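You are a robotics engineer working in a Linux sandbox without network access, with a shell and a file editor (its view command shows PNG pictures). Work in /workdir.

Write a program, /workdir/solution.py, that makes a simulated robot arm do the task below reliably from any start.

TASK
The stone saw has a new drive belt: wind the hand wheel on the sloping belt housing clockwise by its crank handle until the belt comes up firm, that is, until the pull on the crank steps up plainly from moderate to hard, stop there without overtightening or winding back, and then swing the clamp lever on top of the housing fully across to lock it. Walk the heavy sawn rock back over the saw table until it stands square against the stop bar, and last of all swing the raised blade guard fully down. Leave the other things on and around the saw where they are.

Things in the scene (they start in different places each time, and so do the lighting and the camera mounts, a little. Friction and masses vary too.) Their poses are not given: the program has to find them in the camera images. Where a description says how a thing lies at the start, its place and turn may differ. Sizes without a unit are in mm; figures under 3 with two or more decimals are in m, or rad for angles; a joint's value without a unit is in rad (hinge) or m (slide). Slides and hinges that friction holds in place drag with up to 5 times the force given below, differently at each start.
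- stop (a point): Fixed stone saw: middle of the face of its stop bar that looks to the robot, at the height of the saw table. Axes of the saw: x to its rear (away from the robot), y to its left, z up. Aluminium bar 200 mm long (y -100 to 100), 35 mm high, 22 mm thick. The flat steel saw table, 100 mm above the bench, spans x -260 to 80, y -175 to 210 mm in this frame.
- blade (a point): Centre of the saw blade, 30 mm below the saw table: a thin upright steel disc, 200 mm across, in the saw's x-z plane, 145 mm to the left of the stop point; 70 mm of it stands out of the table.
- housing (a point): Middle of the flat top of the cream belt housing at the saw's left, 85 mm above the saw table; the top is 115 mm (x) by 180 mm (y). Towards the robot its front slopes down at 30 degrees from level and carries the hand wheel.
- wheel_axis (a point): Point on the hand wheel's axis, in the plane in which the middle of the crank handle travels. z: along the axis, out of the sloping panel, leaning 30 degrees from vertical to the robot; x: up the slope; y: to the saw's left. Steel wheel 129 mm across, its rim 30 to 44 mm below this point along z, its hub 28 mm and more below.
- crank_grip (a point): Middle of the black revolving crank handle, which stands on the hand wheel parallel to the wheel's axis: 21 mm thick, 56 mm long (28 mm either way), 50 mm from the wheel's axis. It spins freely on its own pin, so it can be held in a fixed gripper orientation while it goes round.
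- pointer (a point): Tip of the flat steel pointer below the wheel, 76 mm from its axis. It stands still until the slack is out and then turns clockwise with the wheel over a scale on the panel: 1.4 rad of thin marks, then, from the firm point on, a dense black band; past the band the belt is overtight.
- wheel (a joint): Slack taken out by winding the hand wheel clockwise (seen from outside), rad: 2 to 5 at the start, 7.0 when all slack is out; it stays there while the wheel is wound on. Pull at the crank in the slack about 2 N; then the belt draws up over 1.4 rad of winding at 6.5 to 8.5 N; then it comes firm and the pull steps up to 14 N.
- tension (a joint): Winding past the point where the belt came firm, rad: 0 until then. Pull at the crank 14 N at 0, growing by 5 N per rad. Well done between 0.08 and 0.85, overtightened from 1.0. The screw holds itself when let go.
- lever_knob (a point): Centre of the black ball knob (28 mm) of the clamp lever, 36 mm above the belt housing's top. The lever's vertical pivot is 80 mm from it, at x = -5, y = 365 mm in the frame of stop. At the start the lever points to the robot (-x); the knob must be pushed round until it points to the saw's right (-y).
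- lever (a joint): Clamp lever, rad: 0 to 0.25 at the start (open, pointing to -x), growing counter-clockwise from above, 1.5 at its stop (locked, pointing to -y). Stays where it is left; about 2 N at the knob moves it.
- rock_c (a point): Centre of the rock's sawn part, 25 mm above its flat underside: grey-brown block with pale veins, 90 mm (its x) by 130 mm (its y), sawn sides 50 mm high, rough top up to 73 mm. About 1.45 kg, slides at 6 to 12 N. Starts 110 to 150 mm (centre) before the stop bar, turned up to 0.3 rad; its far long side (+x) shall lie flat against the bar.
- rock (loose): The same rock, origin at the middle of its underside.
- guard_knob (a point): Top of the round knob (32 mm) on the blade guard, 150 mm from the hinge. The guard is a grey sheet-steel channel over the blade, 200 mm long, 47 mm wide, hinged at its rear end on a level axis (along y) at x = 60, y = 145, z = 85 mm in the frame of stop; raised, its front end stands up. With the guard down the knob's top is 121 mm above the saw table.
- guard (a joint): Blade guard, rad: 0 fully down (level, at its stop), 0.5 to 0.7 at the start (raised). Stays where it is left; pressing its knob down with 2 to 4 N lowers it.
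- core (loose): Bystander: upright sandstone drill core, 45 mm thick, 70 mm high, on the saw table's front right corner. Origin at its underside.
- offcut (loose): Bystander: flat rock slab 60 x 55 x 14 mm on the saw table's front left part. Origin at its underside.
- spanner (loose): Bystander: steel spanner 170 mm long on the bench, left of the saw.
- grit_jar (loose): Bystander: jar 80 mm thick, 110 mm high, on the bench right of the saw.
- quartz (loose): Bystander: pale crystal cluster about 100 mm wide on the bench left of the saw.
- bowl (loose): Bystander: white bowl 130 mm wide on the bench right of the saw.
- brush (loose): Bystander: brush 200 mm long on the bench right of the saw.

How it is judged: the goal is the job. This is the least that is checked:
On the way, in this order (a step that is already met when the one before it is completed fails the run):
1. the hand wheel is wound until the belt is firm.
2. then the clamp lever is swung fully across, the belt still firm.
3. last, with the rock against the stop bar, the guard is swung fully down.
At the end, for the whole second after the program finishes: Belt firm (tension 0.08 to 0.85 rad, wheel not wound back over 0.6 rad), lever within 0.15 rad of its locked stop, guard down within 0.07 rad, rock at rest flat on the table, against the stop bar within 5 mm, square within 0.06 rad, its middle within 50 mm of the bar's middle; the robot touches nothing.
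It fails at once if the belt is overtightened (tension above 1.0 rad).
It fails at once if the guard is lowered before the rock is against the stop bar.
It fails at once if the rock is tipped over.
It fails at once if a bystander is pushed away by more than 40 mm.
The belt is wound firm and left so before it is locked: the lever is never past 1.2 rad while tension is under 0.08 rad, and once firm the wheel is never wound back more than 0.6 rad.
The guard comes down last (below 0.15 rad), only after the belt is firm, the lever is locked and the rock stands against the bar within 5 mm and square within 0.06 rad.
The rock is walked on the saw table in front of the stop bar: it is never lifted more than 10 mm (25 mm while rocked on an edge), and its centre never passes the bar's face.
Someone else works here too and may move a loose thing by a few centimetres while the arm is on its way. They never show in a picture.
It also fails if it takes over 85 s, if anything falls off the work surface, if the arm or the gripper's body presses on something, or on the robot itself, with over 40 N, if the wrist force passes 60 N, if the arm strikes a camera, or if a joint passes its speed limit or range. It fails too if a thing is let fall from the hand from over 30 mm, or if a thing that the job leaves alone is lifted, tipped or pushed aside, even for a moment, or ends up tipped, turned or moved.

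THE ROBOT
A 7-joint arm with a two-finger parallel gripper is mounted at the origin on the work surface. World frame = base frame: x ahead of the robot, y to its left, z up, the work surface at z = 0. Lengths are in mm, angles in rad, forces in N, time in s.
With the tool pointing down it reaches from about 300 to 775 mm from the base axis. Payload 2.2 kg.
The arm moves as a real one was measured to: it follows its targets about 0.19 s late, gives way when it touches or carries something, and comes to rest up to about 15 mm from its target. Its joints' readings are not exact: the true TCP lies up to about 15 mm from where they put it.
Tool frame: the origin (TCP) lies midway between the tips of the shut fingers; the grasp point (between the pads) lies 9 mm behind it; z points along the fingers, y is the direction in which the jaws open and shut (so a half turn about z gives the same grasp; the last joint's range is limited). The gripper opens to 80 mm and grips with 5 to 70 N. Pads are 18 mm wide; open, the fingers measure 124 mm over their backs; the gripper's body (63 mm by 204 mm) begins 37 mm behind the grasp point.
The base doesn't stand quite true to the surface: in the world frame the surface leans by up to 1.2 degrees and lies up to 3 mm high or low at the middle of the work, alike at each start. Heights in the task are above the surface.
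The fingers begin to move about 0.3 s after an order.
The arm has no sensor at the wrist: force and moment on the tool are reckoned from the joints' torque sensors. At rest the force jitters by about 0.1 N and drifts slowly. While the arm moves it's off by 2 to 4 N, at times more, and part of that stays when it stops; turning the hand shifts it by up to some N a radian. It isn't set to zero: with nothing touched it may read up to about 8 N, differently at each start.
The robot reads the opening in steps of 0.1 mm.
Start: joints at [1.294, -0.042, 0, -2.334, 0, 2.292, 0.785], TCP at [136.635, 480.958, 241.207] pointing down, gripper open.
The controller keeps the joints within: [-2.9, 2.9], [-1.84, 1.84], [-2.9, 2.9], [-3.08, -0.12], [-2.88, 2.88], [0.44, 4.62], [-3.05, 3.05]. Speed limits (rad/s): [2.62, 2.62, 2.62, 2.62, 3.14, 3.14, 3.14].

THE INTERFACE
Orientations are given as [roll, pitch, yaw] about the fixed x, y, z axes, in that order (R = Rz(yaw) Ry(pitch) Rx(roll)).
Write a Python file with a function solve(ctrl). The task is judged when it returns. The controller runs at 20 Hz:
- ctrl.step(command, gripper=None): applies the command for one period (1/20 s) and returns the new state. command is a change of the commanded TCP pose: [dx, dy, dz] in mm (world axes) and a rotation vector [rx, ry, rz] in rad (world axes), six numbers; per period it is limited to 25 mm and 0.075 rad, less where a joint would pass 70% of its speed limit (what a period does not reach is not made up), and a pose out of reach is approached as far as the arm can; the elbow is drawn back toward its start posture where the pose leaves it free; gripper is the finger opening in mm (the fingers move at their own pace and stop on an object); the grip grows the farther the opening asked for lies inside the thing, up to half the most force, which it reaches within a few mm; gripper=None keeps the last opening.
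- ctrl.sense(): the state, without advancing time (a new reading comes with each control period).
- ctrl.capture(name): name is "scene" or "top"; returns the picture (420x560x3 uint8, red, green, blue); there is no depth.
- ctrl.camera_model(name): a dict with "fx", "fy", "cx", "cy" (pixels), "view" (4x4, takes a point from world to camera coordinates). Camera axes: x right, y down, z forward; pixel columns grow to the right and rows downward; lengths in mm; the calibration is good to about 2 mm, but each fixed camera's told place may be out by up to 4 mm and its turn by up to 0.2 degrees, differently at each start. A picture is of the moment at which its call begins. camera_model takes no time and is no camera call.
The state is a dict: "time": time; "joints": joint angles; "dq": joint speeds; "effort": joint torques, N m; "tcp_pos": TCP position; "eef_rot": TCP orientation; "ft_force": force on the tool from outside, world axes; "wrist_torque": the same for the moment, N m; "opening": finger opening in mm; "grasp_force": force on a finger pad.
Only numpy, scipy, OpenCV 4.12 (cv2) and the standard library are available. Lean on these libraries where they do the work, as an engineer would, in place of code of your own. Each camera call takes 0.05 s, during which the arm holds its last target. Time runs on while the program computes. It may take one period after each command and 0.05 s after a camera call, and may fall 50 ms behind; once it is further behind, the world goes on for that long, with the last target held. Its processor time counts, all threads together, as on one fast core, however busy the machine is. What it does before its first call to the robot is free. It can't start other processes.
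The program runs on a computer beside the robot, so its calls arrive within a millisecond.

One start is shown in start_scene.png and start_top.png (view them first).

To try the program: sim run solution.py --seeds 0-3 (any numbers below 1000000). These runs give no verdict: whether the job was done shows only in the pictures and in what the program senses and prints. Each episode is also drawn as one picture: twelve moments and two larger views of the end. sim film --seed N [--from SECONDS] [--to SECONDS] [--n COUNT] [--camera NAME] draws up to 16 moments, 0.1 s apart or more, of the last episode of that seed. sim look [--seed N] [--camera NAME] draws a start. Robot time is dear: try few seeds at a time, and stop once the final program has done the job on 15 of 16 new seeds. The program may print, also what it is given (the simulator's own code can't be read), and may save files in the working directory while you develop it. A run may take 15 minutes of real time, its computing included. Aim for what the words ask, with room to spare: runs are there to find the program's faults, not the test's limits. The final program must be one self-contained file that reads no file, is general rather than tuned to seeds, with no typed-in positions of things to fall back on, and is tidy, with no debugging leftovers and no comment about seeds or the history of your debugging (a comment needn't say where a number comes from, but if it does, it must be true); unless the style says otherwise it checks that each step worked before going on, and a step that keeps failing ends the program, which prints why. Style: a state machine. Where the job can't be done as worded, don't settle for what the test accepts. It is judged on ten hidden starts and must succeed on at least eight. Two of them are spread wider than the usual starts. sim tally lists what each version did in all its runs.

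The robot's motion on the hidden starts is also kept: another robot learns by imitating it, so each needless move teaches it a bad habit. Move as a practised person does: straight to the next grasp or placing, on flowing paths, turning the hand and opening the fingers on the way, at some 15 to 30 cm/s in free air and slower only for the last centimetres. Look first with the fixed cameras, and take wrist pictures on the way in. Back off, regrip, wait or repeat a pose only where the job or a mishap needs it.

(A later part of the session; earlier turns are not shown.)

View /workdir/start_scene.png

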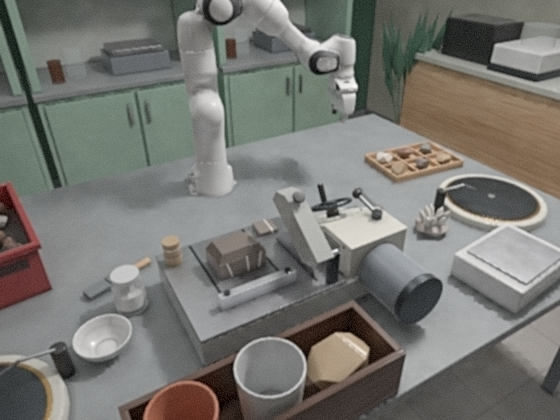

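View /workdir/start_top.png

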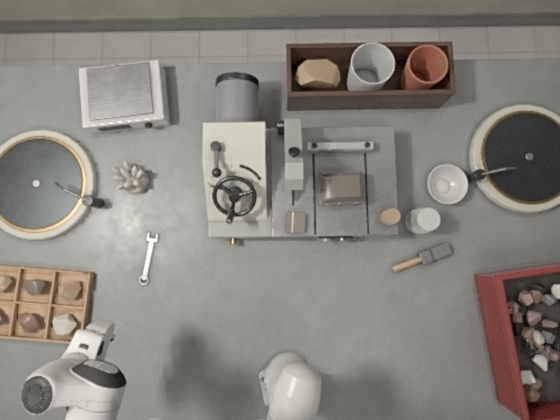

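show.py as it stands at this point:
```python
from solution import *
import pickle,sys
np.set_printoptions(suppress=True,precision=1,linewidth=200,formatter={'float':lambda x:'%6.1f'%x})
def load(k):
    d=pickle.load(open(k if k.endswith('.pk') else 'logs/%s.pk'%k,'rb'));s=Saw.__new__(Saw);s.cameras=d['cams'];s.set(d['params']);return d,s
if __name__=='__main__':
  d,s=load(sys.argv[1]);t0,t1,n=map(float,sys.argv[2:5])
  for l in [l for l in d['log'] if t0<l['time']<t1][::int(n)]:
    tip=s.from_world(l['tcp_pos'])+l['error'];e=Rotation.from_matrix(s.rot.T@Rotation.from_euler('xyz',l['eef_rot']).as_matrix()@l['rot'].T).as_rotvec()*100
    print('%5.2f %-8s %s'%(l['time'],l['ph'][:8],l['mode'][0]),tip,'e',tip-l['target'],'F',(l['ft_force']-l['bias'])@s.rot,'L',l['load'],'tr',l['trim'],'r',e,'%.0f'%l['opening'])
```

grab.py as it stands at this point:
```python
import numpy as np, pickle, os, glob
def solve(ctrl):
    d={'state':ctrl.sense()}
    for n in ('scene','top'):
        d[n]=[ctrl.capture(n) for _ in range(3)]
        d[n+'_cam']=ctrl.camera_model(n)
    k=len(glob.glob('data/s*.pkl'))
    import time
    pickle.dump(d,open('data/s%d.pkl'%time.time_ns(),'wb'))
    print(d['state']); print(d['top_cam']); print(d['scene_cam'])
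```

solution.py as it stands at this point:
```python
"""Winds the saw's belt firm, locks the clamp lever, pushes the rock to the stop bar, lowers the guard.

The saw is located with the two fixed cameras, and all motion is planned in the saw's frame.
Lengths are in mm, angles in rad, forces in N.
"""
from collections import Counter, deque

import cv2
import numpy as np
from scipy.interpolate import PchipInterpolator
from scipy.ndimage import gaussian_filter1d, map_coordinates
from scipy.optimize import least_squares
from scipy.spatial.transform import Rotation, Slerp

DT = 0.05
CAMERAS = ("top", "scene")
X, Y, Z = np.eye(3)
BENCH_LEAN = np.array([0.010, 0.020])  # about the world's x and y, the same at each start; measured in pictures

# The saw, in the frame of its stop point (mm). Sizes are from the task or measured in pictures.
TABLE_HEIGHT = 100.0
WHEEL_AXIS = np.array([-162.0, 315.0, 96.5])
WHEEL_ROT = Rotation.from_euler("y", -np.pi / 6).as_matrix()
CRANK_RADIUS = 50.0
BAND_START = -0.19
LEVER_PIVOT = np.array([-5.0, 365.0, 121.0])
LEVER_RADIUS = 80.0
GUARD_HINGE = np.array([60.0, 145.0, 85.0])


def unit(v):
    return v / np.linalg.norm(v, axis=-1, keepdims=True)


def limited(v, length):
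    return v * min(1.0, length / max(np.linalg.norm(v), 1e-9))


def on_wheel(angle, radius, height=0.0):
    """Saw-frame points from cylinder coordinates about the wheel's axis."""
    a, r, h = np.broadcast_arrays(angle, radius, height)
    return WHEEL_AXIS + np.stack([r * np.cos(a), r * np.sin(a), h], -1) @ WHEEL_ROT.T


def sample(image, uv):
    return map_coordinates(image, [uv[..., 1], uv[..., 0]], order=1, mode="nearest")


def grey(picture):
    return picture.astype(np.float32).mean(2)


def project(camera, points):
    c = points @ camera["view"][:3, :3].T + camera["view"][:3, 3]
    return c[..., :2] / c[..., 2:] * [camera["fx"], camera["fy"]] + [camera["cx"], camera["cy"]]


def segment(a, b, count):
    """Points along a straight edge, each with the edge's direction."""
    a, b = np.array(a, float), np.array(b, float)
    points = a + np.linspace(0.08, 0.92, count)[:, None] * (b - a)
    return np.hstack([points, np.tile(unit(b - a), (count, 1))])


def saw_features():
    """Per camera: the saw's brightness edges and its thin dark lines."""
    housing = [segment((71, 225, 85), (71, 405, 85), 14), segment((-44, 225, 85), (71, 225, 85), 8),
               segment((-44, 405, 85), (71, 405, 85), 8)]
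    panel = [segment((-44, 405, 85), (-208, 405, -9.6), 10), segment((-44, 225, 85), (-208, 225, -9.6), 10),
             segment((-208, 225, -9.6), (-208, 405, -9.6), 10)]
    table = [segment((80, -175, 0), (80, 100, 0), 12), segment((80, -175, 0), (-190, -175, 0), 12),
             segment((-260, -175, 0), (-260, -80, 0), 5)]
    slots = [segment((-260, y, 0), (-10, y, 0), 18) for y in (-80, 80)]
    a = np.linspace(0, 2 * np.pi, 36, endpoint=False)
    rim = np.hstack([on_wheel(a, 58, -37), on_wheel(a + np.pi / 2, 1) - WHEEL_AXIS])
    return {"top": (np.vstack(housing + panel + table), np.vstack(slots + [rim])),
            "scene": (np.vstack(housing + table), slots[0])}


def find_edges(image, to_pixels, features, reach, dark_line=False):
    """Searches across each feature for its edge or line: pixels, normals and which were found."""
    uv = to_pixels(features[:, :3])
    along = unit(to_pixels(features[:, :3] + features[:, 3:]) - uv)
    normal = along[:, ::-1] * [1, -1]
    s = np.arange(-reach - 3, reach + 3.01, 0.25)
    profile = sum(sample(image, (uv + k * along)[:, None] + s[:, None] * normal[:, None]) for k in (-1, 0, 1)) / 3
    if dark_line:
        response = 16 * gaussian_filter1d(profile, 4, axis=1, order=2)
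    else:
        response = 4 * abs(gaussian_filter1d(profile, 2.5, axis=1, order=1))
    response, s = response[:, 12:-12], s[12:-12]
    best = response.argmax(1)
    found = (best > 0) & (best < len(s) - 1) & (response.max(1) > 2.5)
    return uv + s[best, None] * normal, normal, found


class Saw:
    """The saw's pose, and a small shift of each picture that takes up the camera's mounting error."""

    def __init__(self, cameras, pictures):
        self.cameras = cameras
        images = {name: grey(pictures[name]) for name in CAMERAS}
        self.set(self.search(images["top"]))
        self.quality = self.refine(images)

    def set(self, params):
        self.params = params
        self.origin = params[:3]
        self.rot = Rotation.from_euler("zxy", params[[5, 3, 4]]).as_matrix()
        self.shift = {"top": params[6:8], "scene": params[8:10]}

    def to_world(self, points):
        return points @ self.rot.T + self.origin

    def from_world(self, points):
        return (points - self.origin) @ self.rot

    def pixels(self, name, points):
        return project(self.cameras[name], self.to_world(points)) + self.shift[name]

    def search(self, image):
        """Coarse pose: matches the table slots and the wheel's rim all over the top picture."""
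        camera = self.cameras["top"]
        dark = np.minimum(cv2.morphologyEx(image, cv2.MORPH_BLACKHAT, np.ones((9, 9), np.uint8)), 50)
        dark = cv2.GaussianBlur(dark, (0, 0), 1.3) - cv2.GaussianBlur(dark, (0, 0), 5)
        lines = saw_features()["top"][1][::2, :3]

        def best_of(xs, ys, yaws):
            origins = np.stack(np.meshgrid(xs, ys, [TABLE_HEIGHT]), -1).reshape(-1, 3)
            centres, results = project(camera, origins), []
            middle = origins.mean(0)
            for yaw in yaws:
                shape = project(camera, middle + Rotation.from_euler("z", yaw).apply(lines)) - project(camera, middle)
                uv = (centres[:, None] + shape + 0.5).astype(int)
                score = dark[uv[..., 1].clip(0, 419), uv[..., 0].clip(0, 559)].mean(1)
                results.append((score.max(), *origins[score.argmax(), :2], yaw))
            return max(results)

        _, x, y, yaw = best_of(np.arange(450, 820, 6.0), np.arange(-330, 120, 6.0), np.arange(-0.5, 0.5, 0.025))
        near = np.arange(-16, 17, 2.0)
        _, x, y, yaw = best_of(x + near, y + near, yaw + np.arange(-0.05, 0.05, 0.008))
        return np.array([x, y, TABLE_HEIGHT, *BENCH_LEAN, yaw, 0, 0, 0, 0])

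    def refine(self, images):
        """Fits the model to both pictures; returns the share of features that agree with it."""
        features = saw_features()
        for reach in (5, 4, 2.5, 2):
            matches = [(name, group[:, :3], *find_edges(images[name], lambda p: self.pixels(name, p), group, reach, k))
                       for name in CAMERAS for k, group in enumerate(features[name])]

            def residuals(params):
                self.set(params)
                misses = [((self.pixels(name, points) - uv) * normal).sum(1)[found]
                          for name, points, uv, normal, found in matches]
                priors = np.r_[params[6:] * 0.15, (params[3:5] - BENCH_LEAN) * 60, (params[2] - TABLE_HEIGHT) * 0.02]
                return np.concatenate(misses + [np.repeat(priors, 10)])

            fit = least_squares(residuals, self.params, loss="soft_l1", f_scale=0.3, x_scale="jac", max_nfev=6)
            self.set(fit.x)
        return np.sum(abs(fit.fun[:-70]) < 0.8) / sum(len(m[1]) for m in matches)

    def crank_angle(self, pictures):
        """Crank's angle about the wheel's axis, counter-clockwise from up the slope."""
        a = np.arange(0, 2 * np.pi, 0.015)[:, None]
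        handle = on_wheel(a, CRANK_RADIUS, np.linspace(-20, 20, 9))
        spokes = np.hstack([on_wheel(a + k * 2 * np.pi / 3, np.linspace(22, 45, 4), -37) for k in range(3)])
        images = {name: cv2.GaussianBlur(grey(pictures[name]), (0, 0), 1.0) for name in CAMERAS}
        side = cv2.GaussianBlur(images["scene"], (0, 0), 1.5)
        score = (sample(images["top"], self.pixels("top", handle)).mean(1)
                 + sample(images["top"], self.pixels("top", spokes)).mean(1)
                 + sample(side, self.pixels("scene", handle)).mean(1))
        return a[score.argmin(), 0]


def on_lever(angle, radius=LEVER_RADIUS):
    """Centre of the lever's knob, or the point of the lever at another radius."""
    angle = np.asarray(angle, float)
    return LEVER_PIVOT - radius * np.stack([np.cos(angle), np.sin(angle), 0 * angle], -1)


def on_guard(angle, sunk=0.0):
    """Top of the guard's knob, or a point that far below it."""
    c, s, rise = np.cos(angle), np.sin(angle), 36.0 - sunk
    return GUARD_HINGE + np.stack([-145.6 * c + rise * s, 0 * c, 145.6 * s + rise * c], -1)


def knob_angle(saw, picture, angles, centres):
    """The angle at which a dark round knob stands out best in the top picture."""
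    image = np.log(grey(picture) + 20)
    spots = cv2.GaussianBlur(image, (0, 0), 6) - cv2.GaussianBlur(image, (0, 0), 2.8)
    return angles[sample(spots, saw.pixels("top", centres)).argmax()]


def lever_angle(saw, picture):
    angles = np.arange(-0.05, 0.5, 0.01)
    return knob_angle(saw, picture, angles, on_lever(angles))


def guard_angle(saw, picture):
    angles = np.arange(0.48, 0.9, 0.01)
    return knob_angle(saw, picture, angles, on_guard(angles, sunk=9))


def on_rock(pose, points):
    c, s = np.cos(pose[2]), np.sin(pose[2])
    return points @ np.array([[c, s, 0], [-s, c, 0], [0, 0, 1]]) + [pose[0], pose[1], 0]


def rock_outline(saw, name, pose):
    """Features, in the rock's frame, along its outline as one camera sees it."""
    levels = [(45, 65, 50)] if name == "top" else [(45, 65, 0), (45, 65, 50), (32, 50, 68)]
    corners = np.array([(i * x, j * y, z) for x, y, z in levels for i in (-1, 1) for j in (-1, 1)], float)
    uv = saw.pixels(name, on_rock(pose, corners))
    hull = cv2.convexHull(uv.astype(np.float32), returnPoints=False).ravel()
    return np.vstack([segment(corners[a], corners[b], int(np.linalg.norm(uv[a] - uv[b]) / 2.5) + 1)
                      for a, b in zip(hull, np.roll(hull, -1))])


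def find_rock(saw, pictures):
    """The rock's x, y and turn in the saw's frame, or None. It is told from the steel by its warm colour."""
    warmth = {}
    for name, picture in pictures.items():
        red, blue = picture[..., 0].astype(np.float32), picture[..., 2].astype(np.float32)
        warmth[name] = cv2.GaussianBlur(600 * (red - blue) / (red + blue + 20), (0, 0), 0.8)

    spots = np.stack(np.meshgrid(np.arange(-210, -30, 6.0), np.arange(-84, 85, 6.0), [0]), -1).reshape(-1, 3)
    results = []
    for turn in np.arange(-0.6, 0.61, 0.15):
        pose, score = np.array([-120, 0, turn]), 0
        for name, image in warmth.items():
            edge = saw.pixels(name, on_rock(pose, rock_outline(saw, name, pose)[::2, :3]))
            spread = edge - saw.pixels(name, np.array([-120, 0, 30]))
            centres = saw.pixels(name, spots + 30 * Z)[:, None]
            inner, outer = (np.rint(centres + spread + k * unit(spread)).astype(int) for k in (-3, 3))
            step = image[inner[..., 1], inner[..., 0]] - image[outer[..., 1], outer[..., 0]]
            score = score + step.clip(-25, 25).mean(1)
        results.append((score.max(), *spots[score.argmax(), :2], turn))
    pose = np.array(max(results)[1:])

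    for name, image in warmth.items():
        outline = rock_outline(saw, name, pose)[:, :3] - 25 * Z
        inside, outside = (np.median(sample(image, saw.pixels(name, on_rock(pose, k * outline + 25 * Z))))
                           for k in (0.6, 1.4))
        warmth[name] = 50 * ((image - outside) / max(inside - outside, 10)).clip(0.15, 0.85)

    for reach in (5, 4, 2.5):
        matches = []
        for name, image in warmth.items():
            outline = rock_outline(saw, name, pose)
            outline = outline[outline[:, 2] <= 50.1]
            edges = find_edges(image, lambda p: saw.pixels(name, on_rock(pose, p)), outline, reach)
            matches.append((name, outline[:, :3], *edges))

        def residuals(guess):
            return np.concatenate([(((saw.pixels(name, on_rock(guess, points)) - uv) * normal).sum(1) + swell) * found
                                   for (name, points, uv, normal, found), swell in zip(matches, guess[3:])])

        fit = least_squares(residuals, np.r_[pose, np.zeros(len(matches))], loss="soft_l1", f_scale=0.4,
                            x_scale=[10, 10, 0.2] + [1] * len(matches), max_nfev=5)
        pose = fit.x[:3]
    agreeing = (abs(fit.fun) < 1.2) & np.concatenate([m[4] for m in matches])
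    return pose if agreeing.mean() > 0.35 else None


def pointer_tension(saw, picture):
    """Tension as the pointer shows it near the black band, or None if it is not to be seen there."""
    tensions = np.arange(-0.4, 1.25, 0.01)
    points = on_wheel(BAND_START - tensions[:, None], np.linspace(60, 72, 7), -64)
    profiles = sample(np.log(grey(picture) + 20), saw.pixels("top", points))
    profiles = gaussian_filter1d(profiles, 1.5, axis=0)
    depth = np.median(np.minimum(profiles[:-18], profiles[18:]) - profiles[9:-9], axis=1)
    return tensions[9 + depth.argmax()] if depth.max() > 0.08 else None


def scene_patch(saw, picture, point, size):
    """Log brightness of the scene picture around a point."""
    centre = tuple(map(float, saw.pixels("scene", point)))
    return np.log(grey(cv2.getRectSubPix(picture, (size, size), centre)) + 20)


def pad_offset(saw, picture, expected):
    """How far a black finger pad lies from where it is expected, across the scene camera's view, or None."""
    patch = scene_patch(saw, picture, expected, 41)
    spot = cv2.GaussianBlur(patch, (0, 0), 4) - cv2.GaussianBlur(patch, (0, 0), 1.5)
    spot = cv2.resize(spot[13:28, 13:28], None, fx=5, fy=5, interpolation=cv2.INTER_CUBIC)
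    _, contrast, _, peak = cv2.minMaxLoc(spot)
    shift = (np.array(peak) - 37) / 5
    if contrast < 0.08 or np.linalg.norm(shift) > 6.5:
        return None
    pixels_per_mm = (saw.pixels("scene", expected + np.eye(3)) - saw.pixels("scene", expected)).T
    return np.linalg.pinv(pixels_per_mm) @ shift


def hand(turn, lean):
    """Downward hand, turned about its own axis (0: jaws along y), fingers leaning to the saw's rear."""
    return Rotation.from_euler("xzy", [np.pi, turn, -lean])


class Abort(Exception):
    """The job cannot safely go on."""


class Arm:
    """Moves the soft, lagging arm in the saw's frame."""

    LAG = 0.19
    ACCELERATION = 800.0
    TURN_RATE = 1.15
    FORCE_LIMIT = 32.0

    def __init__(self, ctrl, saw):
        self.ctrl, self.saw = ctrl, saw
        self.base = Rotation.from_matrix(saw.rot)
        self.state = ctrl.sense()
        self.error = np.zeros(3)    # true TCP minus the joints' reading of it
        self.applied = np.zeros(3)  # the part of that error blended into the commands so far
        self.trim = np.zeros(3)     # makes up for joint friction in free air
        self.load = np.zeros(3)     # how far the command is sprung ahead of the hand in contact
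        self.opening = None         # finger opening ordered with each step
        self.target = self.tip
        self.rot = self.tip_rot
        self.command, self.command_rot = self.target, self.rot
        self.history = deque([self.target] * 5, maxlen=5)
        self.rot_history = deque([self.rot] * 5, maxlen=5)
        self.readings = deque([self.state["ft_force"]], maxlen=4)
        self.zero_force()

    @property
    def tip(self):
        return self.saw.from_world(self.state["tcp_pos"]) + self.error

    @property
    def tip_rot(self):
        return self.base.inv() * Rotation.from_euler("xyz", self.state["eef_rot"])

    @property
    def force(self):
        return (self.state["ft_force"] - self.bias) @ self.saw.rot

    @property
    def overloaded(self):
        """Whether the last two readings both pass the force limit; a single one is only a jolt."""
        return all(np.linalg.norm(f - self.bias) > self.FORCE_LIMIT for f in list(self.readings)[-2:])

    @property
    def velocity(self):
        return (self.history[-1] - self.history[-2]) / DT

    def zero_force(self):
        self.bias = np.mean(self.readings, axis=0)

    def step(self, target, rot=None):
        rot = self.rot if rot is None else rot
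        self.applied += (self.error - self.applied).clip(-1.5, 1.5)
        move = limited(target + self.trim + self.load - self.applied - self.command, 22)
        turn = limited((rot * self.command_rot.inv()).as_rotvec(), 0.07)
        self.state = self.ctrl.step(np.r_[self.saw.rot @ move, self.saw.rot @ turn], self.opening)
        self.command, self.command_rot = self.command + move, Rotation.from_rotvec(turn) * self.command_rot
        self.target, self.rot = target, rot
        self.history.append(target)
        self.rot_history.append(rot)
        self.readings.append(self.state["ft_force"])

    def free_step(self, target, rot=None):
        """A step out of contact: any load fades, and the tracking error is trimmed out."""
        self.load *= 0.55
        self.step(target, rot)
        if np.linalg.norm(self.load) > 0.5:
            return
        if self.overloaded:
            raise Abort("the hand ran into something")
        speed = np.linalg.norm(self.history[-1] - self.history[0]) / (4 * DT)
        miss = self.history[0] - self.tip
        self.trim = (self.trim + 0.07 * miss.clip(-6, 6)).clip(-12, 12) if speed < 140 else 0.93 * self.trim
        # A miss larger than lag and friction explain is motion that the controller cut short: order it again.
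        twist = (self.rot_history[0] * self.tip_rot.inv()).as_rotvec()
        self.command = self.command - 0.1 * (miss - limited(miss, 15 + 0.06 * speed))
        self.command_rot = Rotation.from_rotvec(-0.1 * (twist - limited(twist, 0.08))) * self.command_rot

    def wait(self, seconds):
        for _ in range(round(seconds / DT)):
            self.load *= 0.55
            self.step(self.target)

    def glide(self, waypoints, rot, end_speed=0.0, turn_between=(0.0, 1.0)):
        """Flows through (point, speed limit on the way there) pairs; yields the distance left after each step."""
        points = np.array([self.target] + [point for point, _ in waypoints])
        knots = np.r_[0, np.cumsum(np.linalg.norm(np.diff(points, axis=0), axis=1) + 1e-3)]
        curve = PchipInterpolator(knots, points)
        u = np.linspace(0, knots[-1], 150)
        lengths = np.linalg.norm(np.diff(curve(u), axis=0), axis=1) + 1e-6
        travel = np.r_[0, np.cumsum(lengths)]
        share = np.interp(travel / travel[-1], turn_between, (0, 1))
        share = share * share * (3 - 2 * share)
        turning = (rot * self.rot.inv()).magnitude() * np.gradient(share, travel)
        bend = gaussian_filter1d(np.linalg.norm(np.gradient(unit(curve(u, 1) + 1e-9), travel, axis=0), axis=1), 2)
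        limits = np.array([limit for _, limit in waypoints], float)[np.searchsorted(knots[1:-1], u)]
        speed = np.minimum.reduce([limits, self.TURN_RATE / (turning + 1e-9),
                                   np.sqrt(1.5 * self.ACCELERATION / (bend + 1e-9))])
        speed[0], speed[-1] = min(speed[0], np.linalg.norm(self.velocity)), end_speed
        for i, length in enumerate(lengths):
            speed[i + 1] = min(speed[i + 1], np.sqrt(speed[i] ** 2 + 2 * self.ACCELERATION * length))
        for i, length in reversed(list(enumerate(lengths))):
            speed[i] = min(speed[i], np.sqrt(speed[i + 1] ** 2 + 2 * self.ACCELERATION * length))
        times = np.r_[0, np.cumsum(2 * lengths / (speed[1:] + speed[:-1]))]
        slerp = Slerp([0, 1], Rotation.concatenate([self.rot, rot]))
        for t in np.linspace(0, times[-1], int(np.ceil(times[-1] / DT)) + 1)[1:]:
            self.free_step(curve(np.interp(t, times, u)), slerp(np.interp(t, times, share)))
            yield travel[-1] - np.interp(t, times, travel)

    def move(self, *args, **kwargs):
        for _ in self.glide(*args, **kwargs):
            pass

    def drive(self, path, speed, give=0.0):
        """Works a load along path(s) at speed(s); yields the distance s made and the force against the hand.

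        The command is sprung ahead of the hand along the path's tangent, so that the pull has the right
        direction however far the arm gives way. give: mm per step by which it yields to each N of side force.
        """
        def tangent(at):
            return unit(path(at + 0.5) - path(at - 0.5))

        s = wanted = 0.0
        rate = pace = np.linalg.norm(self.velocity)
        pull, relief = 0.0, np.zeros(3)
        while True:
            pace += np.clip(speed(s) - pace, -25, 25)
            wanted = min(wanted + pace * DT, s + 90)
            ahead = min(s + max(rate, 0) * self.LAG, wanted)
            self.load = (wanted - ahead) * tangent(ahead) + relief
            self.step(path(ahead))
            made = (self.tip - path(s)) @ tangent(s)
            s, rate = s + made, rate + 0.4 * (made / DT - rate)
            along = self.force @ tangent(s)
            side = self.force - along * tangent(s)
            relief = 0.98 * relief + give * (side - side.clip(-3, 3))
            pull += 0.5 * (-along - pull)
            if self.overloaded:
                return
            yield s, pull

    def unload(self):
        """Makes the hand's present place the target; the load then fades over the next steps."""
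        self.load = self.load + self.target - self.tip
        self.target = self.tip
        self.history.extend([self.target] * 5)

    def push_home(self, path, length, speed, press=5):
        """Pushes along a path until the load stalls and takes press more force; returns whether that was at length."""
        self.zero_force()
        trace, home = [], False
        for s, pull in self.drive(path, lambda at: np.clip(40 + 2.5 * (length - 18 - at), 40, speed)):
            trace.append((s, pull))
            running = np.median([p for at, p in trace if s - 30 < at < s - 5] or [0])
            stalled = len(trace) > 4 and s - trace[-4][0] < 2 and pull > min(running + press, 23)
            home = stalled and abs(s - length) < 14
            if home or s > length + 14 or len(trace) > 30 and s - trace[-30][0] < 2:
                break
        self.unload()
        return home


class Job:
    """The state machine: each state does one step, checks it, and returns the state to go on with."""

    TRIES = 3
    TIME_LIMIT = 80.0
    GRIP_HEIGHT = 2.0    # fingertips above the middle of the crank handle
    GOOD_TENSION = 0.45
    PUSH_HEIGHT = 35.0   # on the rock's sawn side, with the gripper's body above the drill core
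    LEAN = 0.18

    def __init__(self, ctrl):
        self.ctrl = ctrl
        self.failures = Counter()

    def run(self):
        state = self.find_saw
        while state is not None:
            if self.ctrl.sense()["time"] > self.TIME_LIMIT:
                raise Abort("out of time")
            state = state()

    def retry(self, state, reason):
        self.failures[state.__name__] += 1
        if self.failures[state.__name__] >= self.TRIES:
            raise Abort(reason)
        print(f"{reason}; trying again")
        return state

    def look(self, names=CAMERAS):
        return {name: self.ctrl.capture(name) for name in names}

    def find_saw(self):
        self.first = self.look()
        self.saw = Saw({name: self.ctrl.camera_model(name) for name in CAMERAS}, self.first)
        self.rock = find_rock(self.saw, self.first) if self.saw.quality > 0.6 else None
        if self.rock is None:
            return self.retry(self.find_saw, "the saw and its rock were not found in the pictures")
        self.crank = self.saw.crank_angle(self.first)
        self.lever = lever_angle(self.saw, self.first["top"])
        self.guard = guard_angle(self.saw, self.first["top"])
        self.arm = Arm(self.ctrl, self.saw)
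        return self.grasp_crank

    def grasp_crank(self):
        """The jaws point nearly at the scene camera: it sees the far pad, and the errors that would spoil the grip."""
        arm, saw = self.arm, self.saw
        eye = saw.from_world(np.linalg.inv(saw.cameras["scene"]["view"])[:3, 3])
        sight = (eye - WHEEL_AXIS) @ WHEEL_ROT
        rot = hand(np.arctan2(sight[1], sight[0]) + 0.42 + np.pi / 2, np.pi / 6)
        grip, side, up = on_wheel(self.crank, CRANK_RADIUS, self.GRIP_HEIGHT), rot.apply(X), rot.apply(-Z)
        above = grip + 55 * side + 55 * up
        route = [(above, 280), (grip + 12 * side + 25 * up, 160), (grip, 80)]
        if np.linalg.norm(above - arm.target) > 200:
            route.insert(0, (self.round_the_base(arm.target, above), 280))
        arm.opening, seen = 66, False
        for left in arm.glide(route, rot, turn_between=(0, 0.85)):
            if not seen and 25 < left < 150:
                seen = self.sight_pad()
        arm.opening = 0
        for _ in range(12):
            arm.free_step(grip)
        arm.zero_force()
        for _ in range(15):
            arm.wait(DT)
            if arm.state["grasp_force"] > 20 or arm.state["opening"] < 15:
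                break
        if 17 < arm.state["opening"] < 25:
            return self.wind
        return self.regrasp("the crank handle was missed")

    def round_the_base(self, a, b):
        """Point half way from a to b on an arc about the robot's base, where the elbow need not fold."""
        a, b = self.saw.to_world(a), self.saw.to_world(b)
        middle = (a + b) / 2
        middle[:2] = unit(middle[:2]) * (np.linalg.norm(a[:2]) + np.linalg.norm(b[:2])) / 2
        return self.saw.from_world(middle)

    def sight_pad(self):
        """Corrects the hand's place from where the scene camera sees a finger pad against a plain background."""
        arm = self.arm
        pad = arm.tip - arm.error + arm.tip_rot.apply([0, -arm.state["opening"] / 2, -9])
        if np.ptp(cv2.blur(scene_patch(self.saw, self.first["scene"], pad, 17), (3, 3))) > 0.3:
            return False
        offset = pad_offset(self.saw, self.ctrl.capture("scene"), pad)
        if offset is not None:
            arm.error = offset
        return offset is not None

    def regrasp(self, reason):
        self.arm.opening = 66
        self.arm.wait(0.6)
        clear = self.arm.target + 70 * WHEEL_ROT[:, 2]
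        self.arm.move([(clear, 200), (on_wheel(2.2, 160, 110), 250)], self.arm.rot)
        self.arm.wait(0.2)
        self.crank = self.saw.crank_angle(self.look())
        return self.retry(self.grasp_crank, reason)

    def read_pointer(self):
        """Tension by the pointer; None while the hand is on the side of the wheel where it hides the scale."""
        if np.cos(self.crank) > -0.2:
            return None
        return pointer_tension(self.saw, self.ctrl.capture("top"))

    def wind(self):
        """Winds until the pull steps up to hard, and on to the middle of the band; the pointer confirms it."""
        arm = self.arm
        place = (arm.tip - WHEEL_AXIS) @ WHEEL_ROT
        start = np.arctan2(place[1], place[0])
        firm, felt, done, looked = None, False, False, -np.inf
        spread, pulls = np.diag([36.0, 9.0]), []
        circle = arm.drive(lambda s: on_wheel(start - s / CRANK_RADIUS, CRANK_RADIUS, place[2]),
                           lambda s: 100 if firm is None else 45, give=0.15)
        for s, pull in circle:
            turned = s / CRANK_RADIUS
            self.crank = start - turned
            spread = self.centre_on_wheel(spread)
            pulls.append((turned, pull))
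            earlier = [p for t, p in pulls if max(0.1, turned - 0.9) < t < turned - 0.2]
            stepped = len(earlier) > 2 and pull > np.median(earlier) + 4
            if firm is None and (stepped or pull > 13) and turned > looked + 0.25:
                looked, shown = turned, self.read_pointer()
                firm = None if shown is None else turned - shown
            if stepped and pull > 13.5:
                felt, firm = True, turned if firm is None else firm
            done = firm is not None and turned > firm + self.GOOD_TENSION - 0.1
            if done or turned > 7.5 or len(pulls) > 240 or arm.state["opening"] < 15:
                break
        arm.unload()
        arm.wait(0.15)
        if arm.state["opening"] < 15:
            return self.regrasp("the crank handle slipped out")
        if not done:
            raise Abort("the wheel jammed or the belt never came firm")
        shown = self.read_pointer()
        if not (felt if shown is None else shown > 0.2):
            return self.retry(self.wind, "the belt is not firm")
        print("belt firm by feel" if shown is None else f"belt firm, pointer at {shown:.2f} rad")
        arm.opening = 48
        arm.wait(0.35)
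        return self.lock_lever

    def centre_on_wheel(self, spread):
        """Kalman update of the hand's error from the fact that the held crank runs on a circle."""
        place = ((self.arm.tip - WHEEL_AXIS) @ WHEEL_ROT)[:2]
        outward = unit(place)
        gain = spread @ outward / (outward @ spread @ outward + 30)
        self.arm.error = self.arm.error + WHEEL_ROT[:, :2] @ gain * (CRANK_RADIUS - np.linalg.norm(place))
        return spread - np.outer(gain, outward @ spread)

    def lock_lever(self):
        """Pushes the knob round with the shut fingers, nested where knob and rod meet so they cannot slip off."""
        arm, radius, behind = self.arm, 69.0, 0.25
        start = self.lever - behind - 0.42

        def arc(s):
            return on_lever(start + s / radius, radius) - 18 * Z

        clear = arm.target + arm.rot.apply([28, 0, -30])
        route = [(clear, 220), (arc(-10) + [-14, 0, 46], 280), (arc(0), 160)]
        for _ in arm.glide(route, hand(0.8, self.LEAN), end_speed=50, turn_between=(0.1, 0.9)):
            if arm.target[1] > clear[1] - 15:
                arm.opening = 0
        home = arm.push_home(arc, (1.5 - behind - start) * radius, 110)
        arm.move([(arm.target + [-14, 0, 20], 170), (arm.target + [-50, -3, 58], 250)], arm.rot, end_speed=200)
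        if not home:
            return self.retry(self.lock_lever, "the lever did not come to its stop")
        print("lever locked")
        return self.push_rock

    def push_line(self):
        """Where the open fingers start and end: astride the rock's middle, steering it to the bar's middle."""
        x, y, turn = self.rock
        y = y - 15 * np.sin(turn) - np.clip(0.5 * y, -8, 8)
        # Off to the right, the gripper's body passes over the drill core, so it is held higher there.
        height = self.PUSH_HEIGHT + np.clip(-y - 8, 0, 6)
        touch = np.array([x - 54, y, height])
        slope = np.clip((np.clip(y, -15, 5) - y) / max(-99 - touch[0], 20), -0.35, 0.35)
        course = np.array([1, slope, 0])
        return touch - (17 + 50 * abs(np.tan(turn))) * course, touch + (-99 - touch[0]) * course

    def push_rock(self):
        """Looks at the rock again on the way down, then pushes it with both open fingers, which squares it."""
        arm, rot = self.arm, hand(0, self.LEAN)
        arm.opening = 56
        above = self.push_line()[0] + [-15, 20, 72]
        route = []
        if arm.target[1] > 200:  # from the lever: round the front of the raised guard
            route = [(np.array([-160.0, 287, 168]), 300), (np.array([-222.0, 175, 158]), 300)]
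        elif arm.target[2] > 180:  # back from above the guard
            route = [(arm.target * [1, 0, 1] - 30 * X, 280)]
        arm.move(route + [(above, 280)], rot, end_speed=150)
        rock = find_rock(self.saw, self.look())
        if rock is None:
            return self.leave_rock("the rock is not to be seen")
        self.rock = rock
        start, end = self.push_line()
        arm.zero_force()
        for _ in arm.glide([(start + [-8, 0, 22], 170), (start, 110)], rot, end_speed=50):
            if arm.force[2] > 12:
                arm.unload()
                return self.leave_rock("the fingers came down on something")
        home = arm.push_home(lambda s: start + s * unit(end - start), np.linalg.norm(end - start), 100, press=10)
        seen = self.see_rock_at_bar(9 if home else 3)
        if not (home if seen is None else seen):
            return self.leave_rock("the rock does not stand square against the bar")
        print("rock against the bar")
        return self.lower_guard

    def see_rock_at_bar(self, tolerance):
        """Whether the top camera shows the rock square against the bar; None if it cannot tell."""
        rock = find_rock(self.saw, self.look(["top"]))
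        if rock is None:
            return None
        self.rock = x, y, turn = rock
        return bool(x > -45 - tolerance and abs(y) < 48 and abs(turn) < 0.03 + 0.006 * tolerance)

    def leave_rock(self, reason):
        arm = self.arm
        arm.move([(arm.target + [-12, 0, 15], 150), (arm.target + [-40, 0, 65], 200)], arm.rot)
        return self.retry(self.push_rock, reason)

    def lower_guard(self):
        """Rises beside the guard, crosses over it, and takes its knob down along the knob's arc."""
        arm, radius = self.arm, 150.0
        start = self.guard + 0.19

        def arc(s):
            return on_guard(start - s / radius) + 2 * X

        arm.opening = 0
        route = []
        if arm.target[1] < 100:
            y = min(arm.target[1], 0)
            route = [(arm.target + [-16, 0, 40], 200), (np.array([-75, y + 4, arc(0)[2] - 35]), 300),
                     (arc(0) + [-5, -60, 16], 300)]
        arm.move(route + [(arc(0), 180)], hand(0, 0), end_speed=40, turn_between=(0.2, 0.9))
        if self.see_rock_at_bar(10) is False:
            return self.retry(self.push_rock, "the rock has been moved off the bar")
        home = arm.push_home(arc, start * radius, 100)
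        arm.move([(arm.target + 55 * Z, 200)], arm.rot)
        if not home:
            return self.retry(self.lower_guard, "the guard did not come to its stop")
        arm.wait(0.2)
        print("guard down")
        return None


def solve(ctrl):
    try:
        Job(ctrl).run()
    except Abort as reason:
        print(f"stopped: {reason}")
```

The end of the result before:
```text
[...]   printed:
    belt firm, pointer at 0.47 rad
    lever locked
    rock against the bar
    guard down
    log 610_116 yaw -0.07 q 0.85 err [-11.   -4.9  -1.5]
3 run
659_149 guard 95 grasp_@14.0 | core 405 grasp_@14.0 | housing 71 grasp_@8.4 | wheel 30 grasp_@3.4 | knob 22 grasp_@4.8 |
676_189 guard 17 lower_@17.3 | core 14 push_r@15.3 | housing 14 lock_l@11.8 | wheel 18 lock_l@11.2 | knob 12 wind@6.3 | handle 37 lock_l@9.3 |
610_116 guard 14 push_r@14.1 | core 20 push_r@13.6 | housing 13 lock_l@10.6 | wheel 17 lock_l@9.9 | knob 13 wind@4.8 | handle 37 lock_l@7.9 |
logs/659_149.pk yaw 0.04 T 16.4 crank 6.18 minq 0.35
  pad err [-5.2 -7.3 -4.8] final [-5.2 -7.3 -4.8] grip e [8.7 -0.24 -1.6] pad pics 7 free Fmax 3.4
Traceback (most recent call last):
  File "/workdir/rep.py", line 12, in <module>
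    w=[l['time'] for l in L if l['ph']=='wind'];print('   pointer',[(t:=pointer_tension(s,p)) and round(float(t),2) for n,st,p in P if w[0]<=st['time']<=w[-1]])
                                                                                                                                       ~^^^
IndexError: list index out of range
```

```bash
cd /workdir; cat > t9.py <<'E'
from show import *
d,s=load('659_149');T=[]
for n,st,p in d['pics'][:2]:
    x,y=(s.pixels(n,np.array([-130,315,80.]))-45).astype(int);T.append(cv2.resize(p[y:y+90,x:x+90,::-1],None,fx=7,fy=7,interpolation=cv2.INTER_CUBIC))
cv2.imwrite('a.png',np.hstack(T))
E
python3 t9.py
```

View /workdir/a.png

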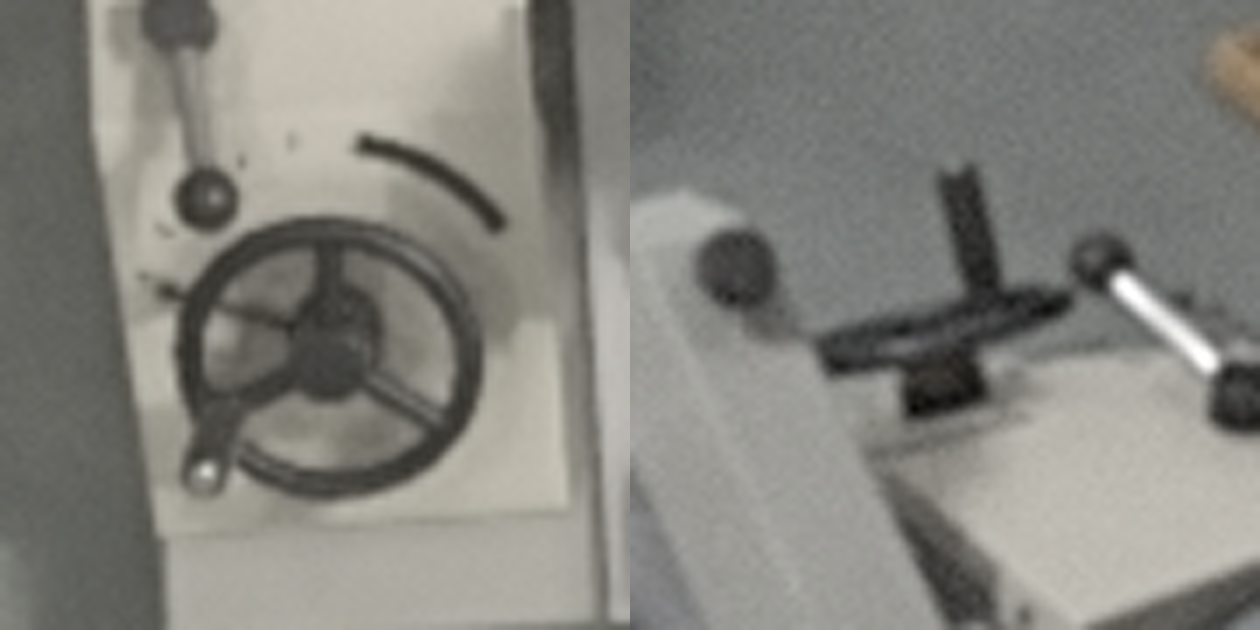

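```bash
cd /workdir; python3 - <<'E'
s=open('solution.py').read()
i=s.index("    def crank_angle");j=s.index("def on_lever")
s=s[:i]+'''    def crank_angle(self, pictures):
        """Crank's angle, counter-clockwise from up the slope: where the wheel's drawn shape covers most that is dark."""
        angles, score = np.arange(0, 2 * np.pi, 0.025), 0
        for name, picture in pictures.items():
            centre = self.pixels(name, WHEEL_AXIS)
            patch = np.log(grey(cv2.getRectSubPix(picture, (81, 81), tuple(map(float, centre)))) + 20)
            dark = cv2.morphologyEx(patch, cv2.MORPH_BLACKHAT, np.ones((13, 13), np.uint8))
            dark = cv2.resize(dark, None, fx=3, fy=3, interpolation=cv2.INTER_CUBIC)
            scale = np.linalg.norm(self.pixels(name, WHEEL_AXIS + Y) - centre) * 3

            def draw(mask, points, width):
                uv = (self.pixels(name, points) - centre) * 3 + 121
                cv2.polylines(mask, [np.rint(uv).astype(np.int32)], False, 1, round(width * scale))
                return mask

            wheel = draw(np.zeros(dark.shape, np.uint8), on_wheel(angles, 58, -37), 13)
            level = np.percentile(dark[wheel > 0], 70)
            evidence = np.minimum(dark / level, 1) - 0.5
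            draw(wheel, on_wheel(0, 0, np.array([-60, -34])), 36)
            spokes = on_wheel(angles[:, None, None] + np.array([[0], [2.094], [4.189]]), np.array([0, 58]), -37)
            handles = on_wheel(angles[:, None], CRANK_RADIUS, np.array([-30, 20]))
            masks = (draw(draw(wheel.copy(), s, 9), h, 19) for s, h in zip(spokes.reshape(-1, 6, 3), handles))
            score = score + np.array([evidence[mask > 0].sum() for mask in masks])
        return angles[gaussian_filter1d(score, 1.5, mode="wrap").argmax()]


'''+s[j:]
open('solution.py','w').write(s)
g=open('grab.py').read().replace("range(3)","range(1)").replace("    print(d['state']); print(d['top_cam']); print(d['scene_cam'])\n","").replace("data/s%d","data/t%d")
open('grab.py','w').write(g)
E
sim run grab.py --seeds 100-129 | tail -1
cat > t10.py <<'E'
from show import *
import glob,time,solution
np.set_printoptions(formatter={'float':lambda x:'%.2f'%x})
C=[]
for f in sorted(glob.glob('data/[st]1*.pkl')):
    d=pickle.load(open(f,'rb'));C.append(({n:d[n+'_cam'] for n in CAMERAS},{n:d[n][0] for n in CAMERAS}))
for f in sorted(glob.glob('logs/*')):
    d,s=load(f)
    if not any(abs(c['top']['view']-d['cams']['top']['view']).max()<1e-6 for c,_ in C):C.append((d['cams'],{n:p for n,_,p in d['pics'][:2]}))
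g0=solution.gaussian_filter1d;last=[0]
def spy(x,*a,**k):
    r=g0(x,*a,**k)
    if k.get('mode')=='wrap':last[0]=r
    return r
solution.gaussian_filter1d=spy;T=[]
for c,P in C:
    s=Saw(c,P);t=time.time();a=s.crank_angle(P);t=time.time()-t;sc=last[0];A=np.arange(len(sc))*.025;m=(sc.max()-sc[abs(np.angle(np.exp(1j*(A-a))))>.6].max())/(sc.max()-np.median(sc));r=find_rock(s,P)
    print(len(T),s.params[[0,1,2,5]],'q %.2f a %.2f margin %.2f t %.2f'%(s.quality,a,m,t),r,'%.2f %.2f'%(lever_angle(s,P['top']),guard_angle(s,P['top'])))
    o=(s.pixels('top',WHEEL_AXIS)-[36,50]).astype(int);im=cv2.resize(P['top'][o[1]:o[1]+80,o[0]:o[0]+76,::-1],None,fx=2.5,fy=2.5,interpolation=cv2.INTER_CUBIC)
    for q in(on_wheel(a,50,28),on_lever(lever_angle(s,P['top']))):cv2.circle(im,tuple(((s.pixels('top',q)-o+.5)*2.5).astype(int)),2,(0,0,255),-1)
    cv2.putText(im,str(len(T)),(150,20),0,.5,(255,0,0),1);T.append(im)
while len(T)%10:T.append(T[0]*0)
cv2.imwrite('a.png',np.vstack([np.hstack(T[i:i+10]) for i in range(0,len(T),10)]))
E
OMP_NUM_THREADS=1 python3 t10.py
```

View /workdir/a.png

```text
30 run
0 [631.91 -140.81 97.53 -0.19] q 0.94 a 3.73 margin 0.40 t 0.11 [-118.02 9.17 0.13] 0.23 0.61
1 [599.99 -73.67 95.78 0.14] q 0.91 a 1.85 margin 0.25 t 0.10 [-128.23 -3.36 0.01] 0.06 0.51
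2 [646.75 -28.75 95.07 -0.09] q 0.89 a 1.75 margin 0.51 t 0.12 [-148.24 -1.61 -0.29] 0.11 0.60
3 [688.20 -177.70 98.79 0.15] q 0.86 a 3.20 margin 0.39 t 0.13 [-144.49 -3.48 0.21] 0.19 0.61
4 [601.17 -110.07 101.27 -0.16] q 0.85 a 2.40 margin 0.43 t 0.17 [-125.21 4.50 -0.27] 0.25 0.64
5 [669.02 -142.67 94.07 0.11] q 0.89 a 2.65 margin 0.55 t 0.17 [-142.30 2.41 -0.19] 0.19 0.56
6 [668.32 -66.13 97.93 0.11] q 0.90 a 3.00 margin 0.10 t 0.17 [-115.74 -2.10 -0.09] 0.05 0.62
7 [637.74 -176.72 97.24 -0.11] q 0.89 a 2.62 margin 0.57 t 0.13 [-137.84 8.65 0.21] 0.26 0.63
8 [624.50 -81.30 97.58 -0.05] q 0.94 a 1.93 margin 0.42 t 0.14 [-110.65 4.08 -0.10] 0.02 0.54
9 [634.25 -68.37 96.78 0.11] q 0.91 a 1.93 margin 0.17 t 0.16 [-121.65 8.75 0.26] 0.11 0.66
10 [674.83 -144.63 94.20 -0.14] q 0.89 a 1.48 margin 0.16 t 0.17 [-131.37 -6.53 0.20] 0.05 0.65
11 [616.91 -149.37 97.37 -0.19] q 0.92 a 1.93 margin 0.39 t 0.13 [-144.77 9.57 -0.22] 0.14 0.61
12 [586.11 -174.73 96.32 -0.16] q 0.88 a 1.95 margin 0.60 t 0.15 [-130.80 -5.23 -0.25] -0.03 0.63
13 [591.98 -226.84 101.64 -0.08] q 0.87 a 1.30 margin 0.49 t 0.16 [-122.70 1.96 0.04] 0.22 0.53
14 [618.94 -24.39 95.19 0.14] q 0.92 a 3.90 margin 0.48 t 0.15 [-115.98 -7.59 0.09] 0.06 0.50
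15 [583.90 -21.47 96.96 -0.18] q 0.90 a 2.68 margin 0.43 t 0.09 [-112.95 2.56 0.24] 0.27 0.59
16 [657.32 -164.24 93.91 -0.15] q 0.88 a 2.83 margin 0.45 t 0.13 [-134.54 6.08 -0.06] 0.08 0.55
17 [650.65 -155.58 96.89 0.00] q 0.87 a 2.75 margin 0.53 t 0.13 [-133.99 -5.40 0.03] 0.15 0.59
18 [657.98 -130.87 93.91 0.09] q 0.92 a 1.35 margin 0.40 t 0.14 [-131.96 -5.03 0.29] 0.05 0.56
19 [678.52 -132.13 95.24 -0.01] q 0.88 a 4.17 margin 0.55 t 0.13 [-111.18 -6.15 -0.20] 0.18 0.59
20 [677.87 -94.27 97.38 -0.06] q 0.89 a 3.75 margin 0.56 t 0.10 [-140.78 -7.96 0.24] 0.11 0.48
21 [610.58 -71.62 95.84 -0.07] q 0.92 a 1.88 margin 0.55 t 0.15 [-126.87 -6.32 -0.01] 0.22 0.53
22 [651.60 -25.87 95.60 0.00] q 0.85 a 2.35 margin 0.45 t 0.13 [-140.95 7.73 0.12] 0.09 0.64
23 [585.52 -137.45 96.76 0.06] q 0.85 a 1.43 margin 0.26 t 0.14 [-119.46 -6.69 0.29] 0.04 0.64
24 [627.09 -85.01 98.64 -0.19] q 0.92 a 2.78 margin 0.54 t 0.14 [-146.59 0.53 -0.13] 0.06 0.61
25 [594.09 -177.18 95.95 0.04] q 0.93 a 2.10 margin 0.12 t 0.13 [-131.84 11.27 -0.19] 0.20 0.67
26 [687.29 -178.17 98.80 0.08] q 0.89 a 1.28 margin 0.40 t 0.13 [-124.95 3.43 -0.01] 0.22 0.51
27 [671.84 -215.72 98.34 0.13] q 0.86 a 2.25 margin 0.40 t 0.15 [-150.01 -7.21 -0.04] 0.15 0.61
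28 [673.57 -151.88 92.96 0.01] q 0.90 a 3.53 margin 0.61 t 0.15 [-143.23 0.14 0.26] 0.02 0.59
29 [651.03 -121.61 96.83 -0.06] q 0.87 a 1.73 margin 0.52 t 0.12 [-129.50 -3.15 -0.07] 0.15 0.55
30 [603.54 -193.53 97.80 -0.11] q 0.92 a 2.48 margin 0.48 t 0.12 [-129.22 -8.01 0.25] 0.14 0.63
31 [586.47 -109.44 98.16 -0.14] q 0.91 a 3.18 margin 0.25 t 0.13 [-120.57 -8.38 -0.30] 0.02 0.54
32 [650.19 -74.40 96.29 0.03] q 0.89 a 2.50 margin 0.59 t 0.13 [-126.76 6.90 -0.07] 0.19 0.48
33 [691.89 -217.79 96.85 0.06] q 0.91 a 3.18 margin 0.06 t 0.13 [-126.94 2.45 -0.10] 0.13 0.52
34 [590.20 -88.47 98.36 -0.12] q 0.90 a 2.78 margin 0.51 t 0.16 [-115.59 0.80 -0.26] 0.08 0.60
35 [570.33 -180.23 99.81 -0.12] q 0.87 a 2.40 margin 0.37 t 0.16 [-140.85 7.14 -0.13] 0.27 0.54
36 [706.32 -108.70 95.37 0.15] q 0.89 a 1.68 margin 0.41 t 0.15 [-119.50 -6.88 -0.19] -0.01 0.66
37 [580.07 -62.57 99.16 -0.13] q 0.89 a 4.15 margin 0.40 t 0.12 [-146.64 6.04 0.22] 0.08 0.49
38 [619.97 1.89 98.68 0.20] q 0.82 a 3.40 margin 0.56 t 0.14 [-145.77 -7.72 0.27] 0.04 0.62
39 [632.03 -81.07 100.47 0.16] q 0.88 a 3.35 margin 0.66 t 0.12 [-137.28 2.31 0.19] 0.13 0.53
40 [600.80 -19.08 98.79 -0.04] q 0.92 a 3.53 margin 0.60 t 0.13 [-147.43 2.76 0.21] 0.23 0.51
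41 [619.02 -69.94 99.30 0.16] q 0.79 a 2.05 margin 0.31 t 0.13 [-118.93 6.07 -0.09] 0.18 0.58
42 [565.20 -242.48 101.76 -0.17] q 0.87 a 2.20 margin 0.14 t 0.19 [-122.13 10.74 -0.24] 0.06 0.53
43 [577.81 -40.90 100.22 0.06] q 0.88 a 1.93 margin 0.18 t 0.17 [-131.74 11.14 0.21] 0.12 0.48
44 [586.83 -11.90 99.58 -0.16] q 0.87 a 3.12 margin 0.23 t 0.19 [-122.87 8.83 -0.18] 0.12 0.61
45 [590.18 -24.68 97.75 -0.13] q 0.84 a 2.93 margin 0.41 t 0.11 [-134.58 -4.89 -0.22] 0.10 0.69
46 [600.80 -70.71 99.99 -0.09] q 0.85 a 3.05 margin 0.41 t 0.13 [-146.14 9.27 -0.31] 0.13 0.52
47 [612.68 -20.84 99.33 0.15] q 0.88 a 2.78 margin 0.54 t 0.09 [-124.33 2.11 0.12] 0.03 0.61
48 [610.57 -116.29 99.32 -0.07] q 0.85 a 2.62 margin 0.61 t 0.15 [-121.78 9.12 0.10] 0.12 0.54
49 [618.83 -56.07 100.12 0.01] q 0.87 a 1.88 margin 0.36 t 0.09 [-134.49 -7.17 0.30] 0.18 0.50
50 [634.49 -18.58 98.52 -0.18] q 0.82 a 1.60 margin 0.49 t 0.14 [-126.83 -5.86 -0.09] 0.08 0.53
51 [657.00 -132.82 95.18 -0.05] q 0.93 a 4.17 margin 0.49 t 0.14 [-142.18 -0.77 0.07] 0.14 0.62
52 [659.88 -149.64 94.79 0.04] q 0.87 a 1.98 margin 0.19 t 0.12 [-118.30 8.81 -0.23] 0.14 0.64
53 [662.49 -186.55 96.57 0.01] q 0.89 a 3.33 margin 0.39 t 0.11 [-126.70 -7.47 -0.12] 0.10 0.68
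54 [676.84 -189.53 98.39 -0.01] q 0.89 a 4.03 margin 0.39 t 0.09 [-122.75 -8.15 -0.19] 0.06 0.56
```

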